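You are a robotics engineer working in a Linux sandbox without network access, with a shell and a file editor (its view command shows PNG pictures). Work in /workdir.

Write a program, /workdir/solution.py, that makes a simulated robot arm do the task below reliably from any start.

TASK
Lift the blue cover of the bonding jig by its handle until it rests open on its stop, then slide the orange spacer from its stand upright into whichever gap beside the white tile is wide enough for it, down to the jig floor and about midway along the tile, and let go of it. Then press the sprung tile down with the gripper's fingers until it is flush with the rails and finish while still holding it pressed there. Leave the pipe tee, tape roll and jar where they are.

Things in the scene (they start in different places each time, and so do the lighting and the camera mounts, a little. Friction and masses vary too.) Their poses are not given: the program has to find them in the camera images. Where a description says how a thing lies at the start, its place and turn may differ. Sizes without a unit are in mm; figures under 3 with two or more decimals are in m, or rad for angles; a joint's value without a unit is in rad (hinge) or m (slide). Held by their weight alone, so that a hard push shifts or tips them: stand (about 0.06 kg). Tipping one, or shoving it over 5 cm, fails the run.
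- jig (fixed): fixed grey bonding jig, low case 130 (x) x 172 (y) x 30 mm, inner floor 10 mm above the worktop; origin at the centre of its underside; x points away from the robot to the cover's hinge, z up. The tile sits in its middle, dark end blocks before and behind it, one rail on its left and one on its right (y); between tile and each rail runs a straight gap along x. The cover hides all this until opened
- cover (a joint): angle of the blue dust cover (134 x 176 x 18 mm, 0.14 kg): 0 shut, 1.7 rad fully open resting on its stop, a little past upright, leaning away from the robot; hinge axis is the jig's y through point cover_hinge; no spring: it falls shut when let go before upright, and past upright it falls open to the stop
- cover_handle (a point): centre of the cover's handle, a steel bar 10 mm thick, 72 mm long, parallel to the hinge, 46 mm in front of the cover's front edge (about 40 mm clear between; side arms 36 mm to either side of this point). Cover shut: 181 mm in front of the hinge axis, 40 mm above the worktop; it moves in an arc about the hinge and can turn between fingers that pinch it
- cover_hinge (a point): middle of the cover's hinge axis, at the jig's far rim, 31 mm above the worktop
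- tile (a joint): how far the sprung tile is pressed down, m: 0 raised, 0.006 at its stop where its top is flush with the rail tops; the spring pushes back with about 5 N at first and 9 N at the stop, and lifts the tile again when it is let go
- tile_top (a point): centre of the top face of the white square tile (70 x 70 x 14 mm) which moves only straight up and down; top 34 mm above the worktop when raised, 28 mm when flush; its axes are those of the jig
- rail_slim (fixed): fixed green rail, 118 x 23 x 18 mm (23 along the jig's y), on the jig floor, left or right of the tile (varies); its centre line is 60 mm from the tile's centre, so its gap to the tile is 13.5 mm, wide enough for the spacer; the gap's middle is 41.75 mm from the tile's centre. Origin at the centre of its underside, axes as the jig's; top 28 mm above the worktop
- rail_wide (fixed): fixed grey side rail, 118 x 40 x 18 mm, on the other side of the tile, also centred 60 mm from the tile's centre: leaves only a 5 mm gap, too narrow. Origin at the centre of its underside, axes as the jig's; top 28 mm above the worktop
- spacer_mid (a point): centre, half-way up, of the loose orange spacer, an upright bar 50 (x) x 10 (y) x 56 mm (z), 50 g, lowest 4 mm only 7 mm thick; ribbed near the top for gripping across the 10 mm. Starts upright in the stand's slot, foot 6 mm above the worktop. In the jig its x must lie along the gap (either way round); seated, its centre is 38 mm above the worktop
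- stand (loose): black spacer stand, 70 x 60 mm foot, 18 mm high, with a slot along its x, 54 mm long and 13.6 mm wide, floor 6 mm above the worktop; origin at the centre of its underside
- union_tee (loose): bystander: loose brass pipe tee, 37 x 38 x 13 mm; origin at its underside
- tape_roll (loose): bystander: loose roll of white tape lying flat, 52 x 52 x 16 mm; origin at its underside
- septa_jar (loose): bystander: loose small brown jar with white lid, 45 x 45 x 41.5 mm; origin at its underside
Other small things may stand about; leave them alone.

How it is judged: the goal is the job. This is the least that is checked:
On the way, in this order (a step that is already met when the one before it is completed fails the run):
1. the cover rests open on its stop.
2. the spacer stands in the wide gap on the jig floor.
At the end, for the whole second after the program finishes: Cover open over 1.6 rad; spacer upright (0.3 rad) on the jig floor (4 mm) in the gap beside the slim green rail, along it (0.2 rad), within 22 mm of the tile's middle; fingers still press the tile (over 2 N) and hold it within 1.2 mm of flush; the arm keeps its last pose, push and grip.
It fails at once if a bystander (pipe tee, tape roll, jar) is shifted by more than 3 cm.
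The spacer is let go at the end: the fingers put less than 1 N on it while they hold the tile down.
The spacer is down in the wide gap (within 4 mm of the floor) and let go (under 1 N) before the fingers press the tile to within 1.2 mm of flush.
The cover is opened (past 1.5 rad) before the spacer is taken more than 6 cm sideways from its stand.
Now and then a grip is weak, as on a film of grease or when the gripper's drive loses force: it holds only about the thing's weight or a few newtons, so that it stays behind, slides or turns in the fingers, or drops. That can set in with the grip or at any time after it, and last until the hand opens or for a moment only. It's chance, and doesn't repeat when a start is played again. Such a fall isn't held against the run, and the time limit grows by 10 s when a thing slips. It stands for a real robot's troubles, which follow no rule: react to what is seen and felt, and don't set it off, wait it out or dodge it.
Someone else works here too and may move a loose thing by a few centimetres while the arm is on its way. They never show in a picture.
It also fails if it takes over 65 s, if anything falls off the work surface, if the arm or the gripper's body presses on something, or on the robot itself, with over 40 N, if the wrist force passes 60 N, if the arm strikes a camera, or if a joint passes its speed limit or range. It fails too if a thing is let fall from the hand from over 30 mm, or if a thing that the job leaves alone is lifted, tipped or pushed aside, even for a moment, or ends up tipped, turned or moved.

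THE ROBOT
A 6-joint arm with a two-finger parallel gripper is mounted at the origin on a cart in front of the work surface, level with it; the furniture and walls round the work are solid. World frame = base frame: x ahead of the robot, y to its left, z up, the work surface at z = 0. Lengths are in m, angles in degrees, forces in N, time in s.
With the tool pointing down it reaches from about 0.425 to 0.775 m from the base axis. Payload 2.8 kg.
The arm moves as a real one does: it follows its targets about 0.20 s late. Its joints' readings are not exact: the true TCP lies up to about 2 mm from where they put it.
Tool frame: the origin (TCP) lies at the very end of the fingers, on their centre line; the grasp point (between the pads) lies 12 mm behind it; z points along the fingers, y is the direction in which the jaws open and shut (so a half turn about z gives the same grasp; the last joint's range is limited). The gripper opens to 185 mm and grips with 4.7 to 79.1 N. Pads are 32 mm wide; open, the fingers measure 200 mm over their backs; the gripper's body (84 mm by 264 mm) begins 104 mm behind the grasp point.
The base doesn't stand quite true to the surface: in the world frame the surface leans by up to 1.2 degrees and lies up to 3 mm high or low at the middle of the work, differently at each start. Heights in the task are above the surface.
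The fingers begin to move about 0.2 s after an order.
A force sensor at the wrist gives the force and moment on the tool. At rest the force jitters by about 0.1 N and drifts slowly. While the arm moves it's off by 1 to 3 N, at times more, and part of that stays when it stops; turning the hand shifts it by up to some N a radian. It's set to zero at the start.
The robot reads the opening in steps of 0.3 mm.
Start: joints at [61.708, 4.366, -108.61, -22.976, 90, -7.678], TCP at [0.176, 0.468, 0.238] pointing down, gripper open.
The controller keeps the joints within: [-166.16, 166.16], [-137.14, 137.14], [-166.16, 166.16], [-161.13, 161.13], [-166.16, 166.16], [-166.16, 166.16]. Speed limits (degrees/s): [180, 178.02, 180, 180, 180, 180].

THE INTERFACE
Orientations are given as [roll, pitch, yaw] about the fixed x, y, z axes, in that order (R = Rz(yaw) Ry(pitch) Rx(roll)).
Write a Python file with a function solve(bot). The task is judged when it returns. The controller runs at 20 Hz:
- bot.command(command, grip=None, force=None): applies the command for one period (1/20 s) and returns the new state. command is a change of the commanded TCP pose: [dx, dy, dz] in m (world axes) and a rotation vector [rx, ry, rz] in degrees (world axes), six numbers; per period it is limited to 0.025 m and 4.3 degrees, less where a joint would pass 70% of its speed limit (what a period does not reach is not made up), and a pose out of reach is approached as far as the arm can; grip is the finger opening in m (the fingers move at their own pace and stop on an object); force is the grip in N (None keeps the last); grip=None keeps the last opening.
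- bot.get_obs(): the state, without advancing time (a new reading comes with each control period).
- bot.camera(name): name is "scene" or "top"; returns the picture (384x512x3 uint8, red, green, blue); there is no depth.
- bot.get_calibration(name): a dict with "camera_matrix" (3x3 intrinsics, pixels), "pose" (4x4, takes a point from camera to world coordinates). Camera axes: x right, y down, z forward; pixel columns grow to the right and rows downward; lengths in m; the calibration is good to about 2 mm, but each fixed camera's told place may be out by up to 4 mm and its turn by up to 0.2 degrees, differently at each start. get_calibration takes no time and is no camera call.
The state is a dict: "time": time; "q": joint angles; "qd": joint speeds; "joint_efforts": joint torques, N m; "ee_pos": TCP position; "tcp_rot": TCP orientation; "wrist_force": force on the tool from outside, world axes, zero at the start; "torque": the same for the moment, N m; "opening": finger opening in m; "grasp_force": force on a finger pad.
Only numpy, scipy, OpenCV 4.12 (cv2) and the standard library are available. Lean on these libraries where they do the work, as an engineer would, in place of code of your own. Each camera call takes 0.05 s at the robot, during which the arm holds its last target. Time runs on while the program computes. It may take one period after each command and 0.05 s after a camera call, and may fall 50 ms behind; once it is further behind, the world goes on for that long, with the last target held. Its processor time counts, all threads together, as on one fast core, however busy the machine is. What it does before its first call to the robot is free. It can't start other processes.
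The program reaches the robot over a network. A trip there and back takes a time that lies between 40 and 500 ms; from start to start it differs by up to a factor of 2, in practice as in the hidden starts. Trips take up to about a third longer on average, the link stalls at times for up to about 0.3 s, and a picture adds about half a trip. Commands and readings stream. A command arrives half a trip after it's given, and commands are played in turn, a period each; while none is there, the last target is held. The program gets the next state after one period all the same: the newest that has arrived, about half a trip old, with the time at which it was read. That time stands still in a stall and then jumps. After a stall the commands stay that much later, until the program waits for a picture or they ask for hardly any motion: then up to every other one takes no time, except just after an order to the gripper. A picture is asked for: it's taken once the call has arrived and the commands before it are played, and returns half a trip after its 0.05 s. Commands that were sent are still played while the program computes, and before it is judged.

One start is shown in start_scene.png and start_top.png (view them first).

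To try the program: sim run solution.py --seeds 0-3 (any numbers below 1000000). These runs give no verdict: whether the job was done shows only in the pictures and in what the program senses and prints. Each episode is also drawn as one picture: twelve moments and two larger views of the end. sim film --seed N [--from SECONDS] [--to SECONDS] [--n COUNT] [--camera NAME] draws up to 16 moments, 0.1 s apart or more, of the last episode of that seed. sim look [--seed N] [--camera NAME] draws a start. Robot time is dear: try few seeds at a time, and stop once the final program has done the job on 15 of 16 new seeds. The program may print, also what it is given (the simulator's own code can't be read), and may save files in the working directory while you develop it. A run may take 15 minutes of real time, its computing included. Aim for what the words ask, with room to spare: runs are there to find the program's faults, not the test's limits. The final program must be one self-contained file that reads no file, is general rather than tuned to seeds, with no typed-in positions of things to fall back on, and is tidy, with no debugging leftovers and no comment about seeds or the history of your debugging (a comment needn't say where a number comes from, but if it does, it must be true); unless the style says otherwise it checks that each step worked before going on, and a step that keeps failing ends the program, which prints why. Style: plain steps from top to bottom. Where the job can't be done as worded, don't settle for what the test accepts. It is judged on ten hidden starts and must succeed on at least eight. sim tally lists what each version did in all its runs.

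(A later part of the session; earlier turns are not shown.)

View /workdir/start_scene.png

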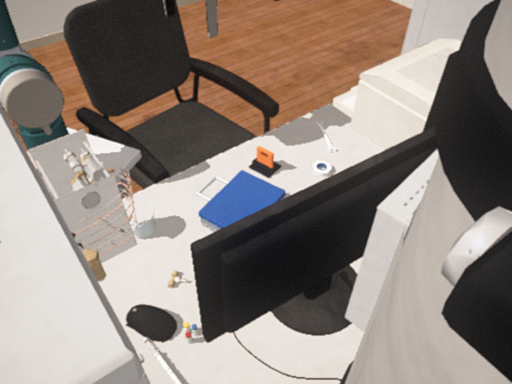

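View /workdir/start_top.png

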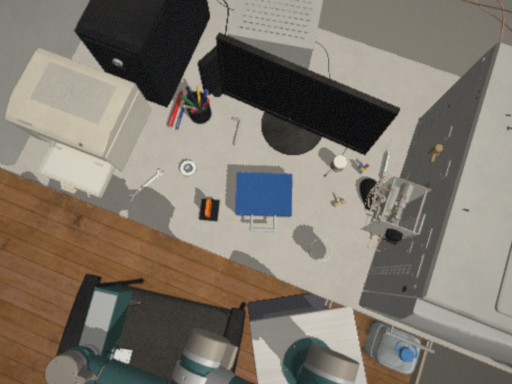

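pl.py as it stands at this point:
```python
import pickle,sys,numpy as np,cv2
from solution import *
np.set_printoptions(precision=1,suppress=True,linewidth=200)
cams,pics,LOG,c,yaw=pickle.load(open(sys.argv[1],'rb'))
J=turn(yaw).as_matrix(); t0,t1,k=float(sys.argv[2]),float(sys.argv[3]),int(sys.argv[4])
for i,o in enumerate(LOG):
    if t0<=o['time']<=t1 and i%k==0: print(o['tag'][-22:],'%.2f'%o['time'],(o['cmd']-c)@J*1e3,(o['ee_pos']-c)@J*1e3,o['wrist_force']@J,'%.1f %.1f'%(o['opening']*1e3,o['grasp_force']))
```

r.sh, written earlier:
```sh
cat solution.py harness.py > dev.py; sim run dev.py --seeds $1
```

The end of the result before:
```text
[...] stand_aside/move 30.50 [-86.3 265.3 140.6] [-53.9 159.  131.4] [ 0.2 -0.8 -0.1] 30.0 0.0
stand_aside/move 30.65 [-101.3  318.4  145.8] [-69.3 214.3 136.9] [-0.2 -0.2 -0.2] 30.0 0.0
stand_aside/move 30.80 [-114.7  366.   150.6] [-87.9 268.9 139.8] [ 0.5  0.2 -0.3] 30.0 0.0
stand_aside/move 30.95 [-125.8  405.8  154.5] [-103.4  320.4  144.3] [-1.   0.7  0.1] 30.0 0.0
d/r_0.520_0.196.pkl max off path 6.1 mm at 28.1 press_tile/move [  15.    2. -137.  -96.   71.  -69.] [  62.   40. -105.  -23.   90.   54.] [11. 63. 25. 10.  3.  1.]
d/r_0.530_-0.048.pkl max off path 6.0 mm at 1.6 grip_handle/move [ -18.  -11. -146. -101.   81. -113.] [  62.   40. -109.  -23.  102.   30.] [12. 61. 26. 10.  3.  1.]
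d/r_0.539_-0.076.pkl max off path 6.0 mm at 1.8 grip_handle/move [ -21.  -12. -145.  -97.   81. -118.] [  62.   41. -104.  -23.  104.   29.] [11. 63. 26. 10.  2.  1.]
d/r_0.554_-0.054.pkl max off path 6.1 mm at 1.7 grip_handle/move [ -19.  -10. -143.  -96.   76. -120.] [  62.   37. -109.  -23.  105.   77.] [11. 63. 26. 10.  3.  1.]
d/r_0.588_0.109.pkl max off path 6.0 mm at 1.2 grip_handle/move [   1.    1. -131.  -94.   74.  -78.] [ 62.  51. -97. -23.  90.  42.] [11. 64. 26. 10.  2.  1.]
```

```bash
cd /workdir; sed -i 's/--seeds $1/--seeds $1 | grep -v -E "drawn|printed:"/' r.sh; sh r.sh 1-12
```

```text
seed 1: ran (37.62 s)
  peaks (forces smoothed over 0.04 s; joint_speed as a share of its limit): {'wrist_N': 23.75, 'joint_speed': 0.57}
    jig [0.589 0.109 0.   ] 0.229
    spacer(mm, jig frame, cam) [ 12.2 189.1  62. ] -0.974
    spacer(mm, jig frame, cam) [ 12.2 189.1  62. ] -0.974
    spacer(mm, jig frame, cam) [ 1.3 41.7 66. ] -0.013
    done: the tile is held 5.8 mm down with 18.6 N
    shift [ 5.4 -5.3  0. ] grip_ha@0.2:16N swing_c@5.8:18N stand_a@10.7:7N take_sp@14.3:8N seat_sp@20.7:17N stand_a@27.6:8N press_t@29.5:26N
seed 2: ran (40.2 s)
  peaks (forces smoothed over 0.04 s; joint_speed as a share of its limit): {'wrist_N': 22.7, 'joint_speed': 0.47}
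    jig [ 0.551 -0.031  0.   ] -0.157
    spacer(mm, jig frame, cam) [-65.5 382.6  62. ] 0.554
    spacer(mm, jig frame, cam) [-65.4 382.6  62. ] 0.556
    spacer(mm, jig frame, cam) [-0.8 42.  66. ] -0.003
    done: the tile is held 5.9 mm down with 18.6 N
    shift [-0.2 -1.8  0. ] grip_ha@0.2:12N swing_c@6.3:19N stand_a@11.2:2N take_sp@14.1:3N seat_sp@20.4:16N stand_a@29.0:4N press_t@31.4:24N
seed 3: ran (37.76 s)
  peaks (forces smoothed over 0.04 s; joint_speed as a share of its limit): {'wrist_N': 24.16, 'joint_speed': 0.58}
    jig [0.535 0.094 0.   ] 0.067
    spacer(mm, jig frame, cam) [ 95.2 165.6  62. ] -0.291
    spacer(mm, jig frame, cam) [ 95.2 165.6  62. ] -0.29
    spacer(mm, jig frame, cam) [ 1.5 42.3 66. ] -0.008
    done: the tile is held 6.0 mm down with 20.0 N
    shift [2.7 2.7 0. ] grip_ha@0.2:12N swing_c@6.3:17N stand_a@11.2:2N take_sp@14.0:3N seat_sp@20.6:14N stand_a@28.0:3N press_t@29.6:24N
seed 4: ran (36.74 s)
  peaks (forces smoothed over 0.04 s; joint_speed as a share of its limit): {'wrist_N': 25.42, 'joint_speed': 0.55}
    jig [0.535 0.12  0.   ] -0.163
    spacer(mm, jig frame, cam) [-27.4 194.   62. ] 0.324
    spacer(mm, jig frame, cam) [-27.3 194.   62. ] 0.324
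    spacer(mm, jig frame, cam) [ 1.  42.1 66. ] 0.005
    done: the tile is held 6.1 mm down with 20.3 N
    shift [ 6.3 -1.8  0. ] grip_ha@0.2:15N swing_c@6.1:18N stand_a@11.0:4N take_sp@13.4:5N seat_sp@20.2:14N stand_a@26.8:5N press_t@28.6:25N
seed 5: ran (37.34 s)
  peaks (forces smoothed over 0.04 s; joint_speed as a share of its limit): {'wrist_N': 22.8, 'joint_speed': 0.62}
    jig [0.552 0.031 0.   ] -0.071
    spacer(mm, jig frame, cam) [-44.8 223.8  62. ] 0.04
    spacer(mm, jig frame, cam) [-44.8 223.8  62. ] 0.041
    spacer(mm, jig frame, cam) [ -1.1 -42.2  66. ] -0.007
    done: the tile is held 6.1 mm down with 18.7 N
    shift [ 4.4 -1.8  0. ] grip_ha@0.2:12N swing_c@6.0:18N stand_a@11.0:3N take_sp@13.4:5N seat_sp@19.6:10N stand_a@26.8:4N press_t@29.0:22N
seed 6: ran (37.71 s)
  peaks (forces smoothed over 0.04 s; joint_speed as a share of its limit): {'wrist_N': 23.07, 'joint_speed': 0.56}
    jig [0.527 0.125 0.   ] -0.026
    spacer(mm, jig frame, cam) [-29.2 159.9  62. ] -0.712
    spacer(mm, jig frame, cam) [-29.2 160.   62. ] -0.711
    spacer(mm, jig frame, cam) [  0.7 -41.4  66. ] -0.01
    done: the tile is held 6.0 mm down with 18.6 N
    shift [0.4 0.4 0. ] grip_ha@0.2:13N swing_c@5.9:16N stand_a@10.8:5N take_sp@14.1:6N seat_sp@20.6:16N stand_a@28.1:5N press_t@30.1:23N
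seed 7: ran (37.62 s)
  peaks (forces smoothed over 0.04 s; joint_speed as a share of its limit): {'wrist_N': 25.06, 'joint_speed': 0.38}
    jig [0.583 0.142 0.   ] -0.095
    spacer(mm, jig frame, cam) [-150.4  103.8   62. ] 0.884
    spacer(mm, jig frame, cam) [-150.4  103.7   62. ] 0.887
    spacer(mm, jig frame, cam) [ 1.8 41.6 66. ] 0.006
    done: the tile is held 6.1 mm down with 19.7 N
    shift [ 0.3 -1.8  0. ] grip_ha@0.2:14N swing_c@6.0:18N stand_a@11.0:3N take_sp@13.4:2N seat_sp@20.1:16N stand_a@27.4:4N press_t@29.3:26N
seed 8: ran (39.91 s)
  peaks (forces smoothed over 0.04 s; joint_speed as a share of its limit): {'wrist_N': 23.88, 'joint_speed': 0.6}
    jig [0.535 0.031 0.   ] 0.155
    spacer(mm, jig frame, cam) [ 69.1 252.3  62. ] -0.546
    spacer(mm, jig frame, cam) [ 69.2 252.3  62. ] -0.547
    spacer(mm, jig frame, cam) [  0.  -41.5  66. ] -0.0
    done: the tile is held 5.9 mm down with 19.3 N
    shift [ 3.2 -0.3  0. ] grip_ha@0.2:14N swing_c@6.4:15N stand_a@11.3:7N take_sp@14.5:7N seat_sp@21.0:16N stand_a@29.4:7N press_t@31.6:25N
seed 9: ran (40.28 s)
  peaks (forces smoothed over 0.04 s; joint_speed as a share of its limit): {'wrist_N': 24.61, 'joint_speed': 0.59}
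    jig [0.6   0.104 0.   ] 0.152
    spacer(mm, jig frame, cam) [-96.1 197.4  62. ] -0.443
    spacer(mm, jig frame, cam) [-96.1 197.4  62. ] -0.442
    spacer(mm, jig frame, cam) [ -0.3 -41.1  66. ] -0.007
    done: the tile is held 6.2 mm down with 19.1 N
    shift [-2.3 -1.9  0. ] grip_ha@0.2:17N swing_c@6.4:23N stand_a@11.4:4N take_sp@14.5:4N seat_sp@21.2:16N stand_a@29.2:4N press_t@31.5:26N
seed 10: ran (38.72 s)
  peaks (forces smoothed over 0.04 s; joint_speed as a share of its limit): {'wrist_N': 25.31, 'joint_speed': 0.6}
    jig [0.554 0.045 0.   ] -0.131
    spacer(mm, jig frame, cam) [-67.4 203.   62. ] -0.348
    spacer(mm, jig frame, cam) [-67.4 203.   62. ] -0.349
    spacer(mm, jig frame, cam) [-0.4 41.7 66. ] -0.008
    done: the tile is held 6.1 mm down with 20.5 N
    shift [ 1.7 -3.1  0. ] grip_ha@0.2:14N swing_c@6.1:17N stand_a@11.0:3N take_sp@14.0:4N seat_sp@20.8:15N stand_a@28.2:3N press_t@30.2:25N
seed 11: ran (36.9 s)
  peaks (forces smoothed over 0.04 s; joint_speed as a share of its limit): {'wrist_N': 24.17, 'joint_speed': 0.47}
    jig [0.546 0.171 0.   ] -0.181
    spacer(mm, jig frame, cam) [-33.  159.9  62. ] 0.606
    spacer(mm, jig frame, cam) [-33.  159.9  62. ] 0.605
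    spacer(mm, jig frame, cam) [  1.2 -40.9  66. ] 0.014
    done: the tile is held 6.2 mm down with 19.1 N
    shift [9.3 0.5 0. ] grip_ha@0.2:15N swing_c@6.0:17N stand_a@10.9:3N take_sp@13.2:3N seat_sp@19.6:19N stand_a@26.6:3N press_t@28.5:25N
seed 12: ran (38.89 s)
  peaks (forces smoothed over 0.04 s; joint_speed as a share of its limit): {'wrist_N': 23.73, 'joint_speed': 0.61}
    jig [0.544 0.016 0.   ] -0.117
    spacer(mm, jig frame, cam) [-24.7 294.7  62. ] 0.039
    spacer(mm, jig frame, cam) [-24.7 294.7  62. ] 0.04
    spacer(mm, jig frame, cam) [-0.7 42.5 66. ] -0.005
    done: the tile is held 6.1 mm down with 19.9 N
    shift [ 2.2 -3.4  0. ] grip_ha@0.2:16N swing_c@6.3:18N stand_a@11.2:3N take_sp@13.9:3N seat_sp@20.7:15N stand_a@28.3:3N press_t@30.4:24N
12 run
```

```bash
cd /workdir; cat > an.py <<'E'
import pickle,sys,numpy as np
for f in sys.argv[1:]:
    cams,pics,L,c,yaw=pickle.load(open(f,'rb'))
    g=lambda t:[o for o in L if o['tag'].startswith(t)]
    arc=[o for o in L if o['tag']=='swing_cover_open']
    b=g('seat_spacer/back_off'); mv=g('seat_spacer/move')[:30]+g('seat_spacer/touch'); p=g('press_tile')
    print(f,'arc minF %.1f maxopen %.1f'%(np.percentile([o['grasp_force'] for o in arc],10),max(o['opening'] for o in arc[10:])*1e3),
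      'carry minF %.1f'%min([o['grasp_force'] for o in mv] or [0]),'floor',[round(o['ee_pos'][2]*1e3,1) for o in b],'flush %.1f'%(p[-1]['ee_pos'][2]*1e3 if p else 0), 'diff %.1f'%((b[-1]['ee_pos'][2]-p[-1]['ee_pos'][2])*1e3 if b and p else 0))
E
python an.py d/r_*
```

```text
d/r_0.520_0.196.pkl arc minF 6.0 maxopen 15.6 carry minF 0.0 floor [np.float64(46.1)] flush 30.6 diff 15.5
d/r_0.527_0.125.pkl arc minF 6.0 maxopen 10.3 carry minF 9.0 floor [np.float64(43.6)] flush 32.2 diff 11.4
d/r_0.530_-0.048.pkl arc minF 6.0 maxopen 15.6 carry minF 5.3 floor [np.float64(50.8)] flush 28.9 diff 21.9
d/r_0.535_0.031.pkl arc minF 6.0 maxopen 12.8 carry minF 9.0 floor [np.float64(45.6)] flush 29.2 diff 16.4
d/r_0.535_0.094.pkl arc minF 6.0 maxopen 20.3 carry minF 9.0 floor [np.float64(42.5)] flush 26.1 diff 16.4
d/r_0.535_0.120.pkl arc minF 6.0 maxopen 9.7 carry minF 0.0 floor [np.float64(51.4)] flush 32.3 diff 19.1
d/r_0.539_-0.076.pkl arc minF 6.0 maxopen 13.1 carry minF 9.0 floor [np.float64(47.3)] flush 28.2 diff 19.0
d/r_0.544_0.016.pkl arc minF 6.0 maxopen 19.7 carry minF 9.0 floor [np.float64(47.3)] flush 30.8 diff 16.4
d/r_0.546_0.171.pkl arc minF 6.0 maxopen 16.5 carry minF 9.0 floor [np.float64(46.1)] flush 25.7 diff 20.4
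d/r_0.551_-0.031.pkl arc minF 6.0 maxopen 13.7 carry minF 9.0 floor [np.float64(40.1)] flush 26.7 diff 13.4
d/r_0.552_0.031.pkl arc minF 6.0 maxopen 13.1 carry minF 9.0 floor [np.float64(46.9)] flush 27.1 diff 19.8
d/r_0.554_-0.054.pkl arc minF 6.0 maxopen 16.2 carry minF 9.0 floor [np.float64(48.1)] flush 30.1 diff 18.0
d/r_0.554_0.045.pkl arc minF 6.0 maxopen 11.5 carry minF 0.0 floor [np.float64(42.8)] flush 30.4 diff 12.4
d/r_0.583_0.142.pkl arc minF 6.0 maxopen 15.0 carry minF 0.0 floor [np.float64(44.6)] flush 31.3 diff 13.3
d/r_0.588_0.109.pkl arc minF 6.0 maxopen 13.7 carry minF 9.0 floor [np.float64(41.7)] flush 26.8 diff 14.9
d/r_0.589_0.109.pkl arc minF 6.0 maxopen 14.7 carry minF 0.0 floor [np.float64(44.4)] flush 28.5 diff 15.9
d/r_0.600_0.104.pkl arc minF 6.0 maxopen 12.5 carry minF 9.0 floor [np.float64(44.3)] flush 27.8 diff 16.4
```

```bash
cd /workdir; python pl.py d/r_0.535_0.120.pkl 18.3 26.3 2 | cut -c1-130
```

```text
take_spacer/grip 18.34 [-27.3 194.   40. ] [-27.2 194.5  40.9] [-0.6  2.4 -0.1] 49.9 0.0
take_spacer/grip/wait 18.44 [-27.3 194.   40. ] [-27.1 194.5  40.9] [-0.5  2.3 -0. ] 49.9 0.0
take_spacer/grip/wait 18.54 [-27.3 194.   40. ] [-27.1 194.5  40.9] [-0.7  2.6 -0. ] 49.9 0.0
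take_spacer/grip/wait 18.64 [-27.3 194.   40. ] [-27.1 194.5  40.9] [-0.5  2.4 -0.2] 46.8 0.0
take_spacer/grip/wait 18.74 [-27.3 194.   40. ] [-27.2 194.5  40.9] [-0.6  2.5 -0.2] 31.2 0.0
take_spacer/grip/wait 18.84 [-27.3 194.   40. ] [-27.1 194.5  40.8] [-0.7  2.4 -0.1] 12.8 0.0
take_spacer/grip/wait 18.94 [-27.3 194.   40. ] [-27.1 194.5  40.9] [-0.7  2.3  0.1] 10.0 20.0
take_spacer/grip/wait 19.04 [-27.3 194.   40. ] [-27.1 194.5  40.9] [-0.7  2.4  0.2] 10.0 20.0
take_spacer/move 19.14 [-27.3 194.   41.9] [-27.1 194.5  40.8] [-0.7  2.4  0. ] 10.0 20.0
take_spacer/move 19.24 [-27.3 194.   47.4] [-27.1 194.5  40.9] [-0.6  2.4 -0. ] 10.0 20.0
take_spacer/move 19.34 [-27.3 194.   55.9] [-27.1 194.5  40.9] [-0.7  2.5 -0. ] 10.0 6.6
take_spacer/move 19.44 [-27.3 194.   66.4] [-27.9 194.   41.3] [-1.2  2.6 -1.3] 10.0 3.7
take_spacer/move 19.54 [-27.3 194.   77.9] [-29.3 193.   45.7] [-0.9  2.9 -1.1] 10.0 3.7
take_spacer/move 19.64 [-27.3 194.   89.1] [-29.7 192.7  54.5] [-0.6  2.5 -1.3] 10.0 20.0
take_spacer/move 19.74 [-27.3 194.   98.7] [-28.4 193.7  66.6] [-1.2  2.1 -1.3] 10.0 20.0
take_spacer/move 19.84 [-27.3 194.  105.8] [-27.6 194.1  78.6] [-0.7  2.3 -0.5] 10.0 20.0
take_spacer/move 19.94 [-27.3 194.  109.5] [-27.5 194.2  89.2] [-0.5  2.5 -0.7] 10.0 20.0
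take_spacer/wait 20.04 [-27.3 194.  110. ] [-27.3 194.3  98.6] [-0.1  2.5 -0.3] 10.0 20.0
take_spacer/wait 20.14 [-27.3 194.  110. ] [-27.  194.5 105.4] [-0.6  3.1  0. ] 10.0 20.0
seat_spacer/move 20.24 [-27.2 193.1 110. ] [-27.  194.6 108.9] [-0.7  2.7 -0.3] 10.0 20.0
seat_spacer/move 20.34 [-25.9 185.7 110. ] [-27.3 194.4 109.8] [-0.8  2.4 -0.5] 10.0 20.0
seat_spacer/move 20.44 [-23.3 171.7 110. ] [-27.2 194.1 110. ] [-0.8  3.  -1.1] 10.0 20.0
seat_spacer/move 20.54 [-19.9 152.4 110. ] [-25.3 191.9 111.8] [-0.5  3.3  0. ] 10.0 20.0
seat_spacer/move 20.64 [-15.8 129.8 110. ] [-23.9 183.6 111.9] [-1.1  3.8 -0.1] 10.0 20.0
seat_spacer/move 20.74 [-11.5 106.  110. ] [-22.  169.1 111.2] [-1.1  3.1 -0.9] 10.0 20.0
seat_spacer/move 20.84 [ -7.5  83.3 110. ] [-18.7 150.  110.9] [-1.2  3.4 -0.8] 10.0 20.0
seat_spacer/move 20.94 [ -4.  64. 110.] [-14.6 128.3 111. ] [-1.5  2.7 -1.3] 10.0 20.0
seat_spacer/move 21.04 [ -1.5  50.  110. ] [-10.4 105.6 111.1] [-1.6  2.8 -0.9] 10.0 20.0
seat_spacer/move 21.14 [ -0.2  42.7 110. ] [ -6.6  84.1 111.1] [-0.6  3.1 -0.1] 10.0 20.0
seat_spacer/move 21.24 [ -0.   41.8 108.7] [ -3.5  65.8 111.1] [-0.9  2.7 -0.2] 10.0 20.0
seat_spacer/move 21.34 [ -0.   41.8 100. ] [ -1.3  52.9 111.1] [-0.4  2.7 -0.9] 10.0 9.0
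seat_spacer/move 21.44 [-0.  41.8 91.3] [ -0.1  46.2 110.7] [ 0.1  2.9 -0.6] 10.0 9.0
eat_spacer/settle/wait 21.54 [-0.  41.8 90. ] [  1.4  44.3 109.9] [-0.7  3.2  0.7] 10.0 9.0
eat_spacer/settle/wait 21.64 [-0.  41.8 90. ] [  1.1  43.5 102.6] [-0.2  3.3 -0.6] 10.0 9.0
eat_spacer/settle/wait 21.74 [-0.  41.8 90. ] [-0.4 42.7 94.5] [-1.   3.5 -2. ] 10.0 9.0
seat_spacer/settle 21.84 [-0.  41.8 90. ] [-0.5 42.5 91.6] [-0.7  3.5 -1. ] 10.0 9.0
seat_spacer/settle 21.94 [-0.  41.8 90. ] [ 0.1 42.5 91.4] [-0.4  3.3 -0.4] 10.0 9.0
seat_spacer/touch 22.04 [-0.  41.8 88.2] [ 0.3 42.5 91.4] [-0.3  3.5 -0.6] 10.0 9.0
seat_spacer/touch 22.14 [-0.  41.8 86.4] [ 0.3 42.4 91.3] [-0.3  3.4 -0.5] 10.0 9.0
seat_spacer/touch 22.24 [-0.  41.8 85.9] [ 0.4 42.4 90.6] [-0.2  3.6 -0.6] 10.0 9.0
seat_spacer/touch 22.34 [-0.  41.8 84.7] [ 0.3 42.3 89. ] [-0.1  3.4 -0.7] 10.0 9.0
seat_spacer/touch 22.44 [-0.  41.8 83. ] [ 0.1 42.2 87.4] [-0.4  3.6 -0.8] 10.0 9.0
seat_spacer/touch 22.54 [-0.  41.8 81.8] [ 0.2 42.2 86.5] [-0.3  3.5 -0.6] 10.0 9.0
seat_spacer/touch 22.64 [-0.  41.8 80.8] [ 0.3 42.2 85.3] [-0.4  3.4 -0.6] 10.0 9.0
seat_spacer/touch 22.74 [-0.  41.8 79.4] [ 0.2 42.2 83.8] [-0.5  3.3 -0.5] 10.0 9.0
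seat_spacer/touch 22.84 [-0.  41.8 78. ] [ 0.1 42.2 82.6] [-0.4  3.4 -0.6] 10.0 9.0
seat_spacer/touch 22.94 [-0.  41.8 76.9] [ 0.2 42.2 81.5] [-0.1  3.1 -0.7] 10.0 9.0
seat_spacer/touch 23.04 [-0.  41.8 75.7] [ 0.2 42.2 80.2] [-0.4  3.5 -0.4] 10.0 9.0
seat_spacer/touch 23.14 [-0.  41.8 74.3] [ 0.1 42.2 78.8] [-0.5  3.3 -0.6] 10.0 9.0
seat_spacer/touch 23.24 [-0.  41.8 73.1] [ 0.2 42.2 77.6] [-0.5  3.3 -0.3] 10.0 9.0
seat_spacer/touch 23.34 [-0.  41.8 71.9] [ 0.2 42.3 76.4] [-0.4  3.3 -0.6] 10.0 9.0
seat_spacer/touch 23.44 [-0.  41.8 70.6] [ 0.2 42.2 75.1] [-0.3  3.3 -0.6] 10.0 9.0
seat_spacer/touch 23.54 [-0.  41.8 69.3] [ 0.1 42.2 73.8] [-0.4  3.4 -0.8] 10.0 9.0
seat_spacer/touch 23.64 [-0.  41.8 68.1] [ 0.2 42.2 72.6] [-0.4  3.3 -0.8] 10.0 9.0
seat_spacer/touch 23.74 [-0.  41.8 66.9] [ 0.2 42.2 71.4] [-0.5  3.2 -0.6] 10.0 9.0
seat_spacer/touch 23.84 [-0.  41.8 65.6] [ 0.1 42.2 70.1] [-0.3  3.4 -0.5] 10.0 9.0
seat_spacer/touch 23.94 [-0.  41.8 64.3] [ 0.2 42.2 68.8] [-0.5  3.3 -0.6] 10.0 9.0
seat_spacer/touch 24.04 [-0.  41.8 63.1] [ 0.2 42.2 67.6] [-0.   3.7 -0.4] 10.0 9.0
seat_spacer/touch 24.14 [-0.  41.8 61.9] [ 0.2 42.2 66.3] [-0.2  3.3 -0.5] 10.0 9.0
seat_spacer/touch 24.24 [-0.  41.8 60.6] [ 0.2 42.2 65.1] [-0.4  3.4 -0.7] 10.0 9.0
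seat_spacer/touch 24.34 [-0.  41.8 59.3] [ 0.2 42.2 63.9] [-0.4  3.2 -0.7] 10.0 9.0
seat_spacer/touch 24.44 [-0.  41.8 58.1] [ 0.2 42.2 62.6] [-0.4  3.3 -0.7] 10.0 9.0
seat_spacer/touch 24.54 [-0.  41.8 56.8] [ 0.2 42.2 61.3] [-0.6  3.5 -0.6] 10.0 9.0
seat_spacer/touch 24.64 [-0.  41.8 55.5] [ 0.2 42.2 60.1] [-0.5  3.4 -0.6] 10.0 9.0
seat_spacer/touch 24.74 [-0.  41.8 54.3] [ 0.2 42.2 58.8] [-0.4  3.4 -0.8] 10.0 9.0
seat_spacer/touch 24.84 [-0.  41.8 53.1] [ 0.2 42.2 57.6] [-0.4  3.2 -0.6] 10.0 9.0
seat_spacer/touch 24.94 [-0.  41.8 51.8] [ 0.2 42.2 56.3] [-0.4  3.1 -0.7] 10.0 9.0
seat_spacer/touch 25.04 [-0.  41.8 50.5] [ 0.2 42.2 55.1] [-0.4  3.1 -0.7] 10.0 9.0
seat_spacer/touch 25.14 [-0.  41.8 49.3] [ 0.2 42.2 53.8] [-0.4  3.5 -0.6] 10.0 9.0
seat_spacer/touch 25.24 [-0.  41.8 48. ] [ 0.2 42.2 52.5] [-0.4  3.4 -0.6] 10.0 9.0
seat_spacer/touch 25.34 [-0.  41.8 46.8] [ 0.3 42.2 51.4] [-1.6  3.   4.6] 10.0 9.0
seat_spacer/wait 25.44 [-0.  41.8 51.9] [ 1.3 42.5 51.3] [-2.6  2.7  9.6] 10.0 9.0
seat_spacer/wait 25.54 [-0.  41.8 51.9] [ 2.  42.8 51.3] [-3.1  2.3 13.8] 10.0 9.0
seat_spacer/grip 25.64 [-0.  41.8 51.9] [ 1.9 42.7 51.3] [-0.6  3.   7.4] 10.0 9.0
seat_spacer/grip/wait 25.74 [-0.  41.8 51.9] [ 1.4 42.5 51.3] [0.7 3.5 4.8] 10.0 9.0
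seat_spacer/grip/wait 25.84 [-0.  41.8 51.9] [ 1.  42.4 51.3] [0.9 3.4 4.9] 10.0 9.0
seat_spacer/grip/wait 25.94 [-0.  41.8 51.9] [-0. 42. 51.] [-0.3  3.2 -0.3] 13.1 0.0
seat_spacer/grip/wait 26.04 [-0.  41.8 51.9] [-0.3 41.9 51.1] [-0.2  3.4 -0. ] 26.5 0.0
seat_spacer/grip/wait 26.14 [-0.  41.8 51.9] [-0.2 42.  51.7] [-0.3  3.7 -0.1] 29.6 0.0
seat_spacer/grip/wait 26.24 [-0.  41.8 51.9] [-0.2 42.  52.1] [-0.3  3.4 -0.1] 30.0 0.0
```

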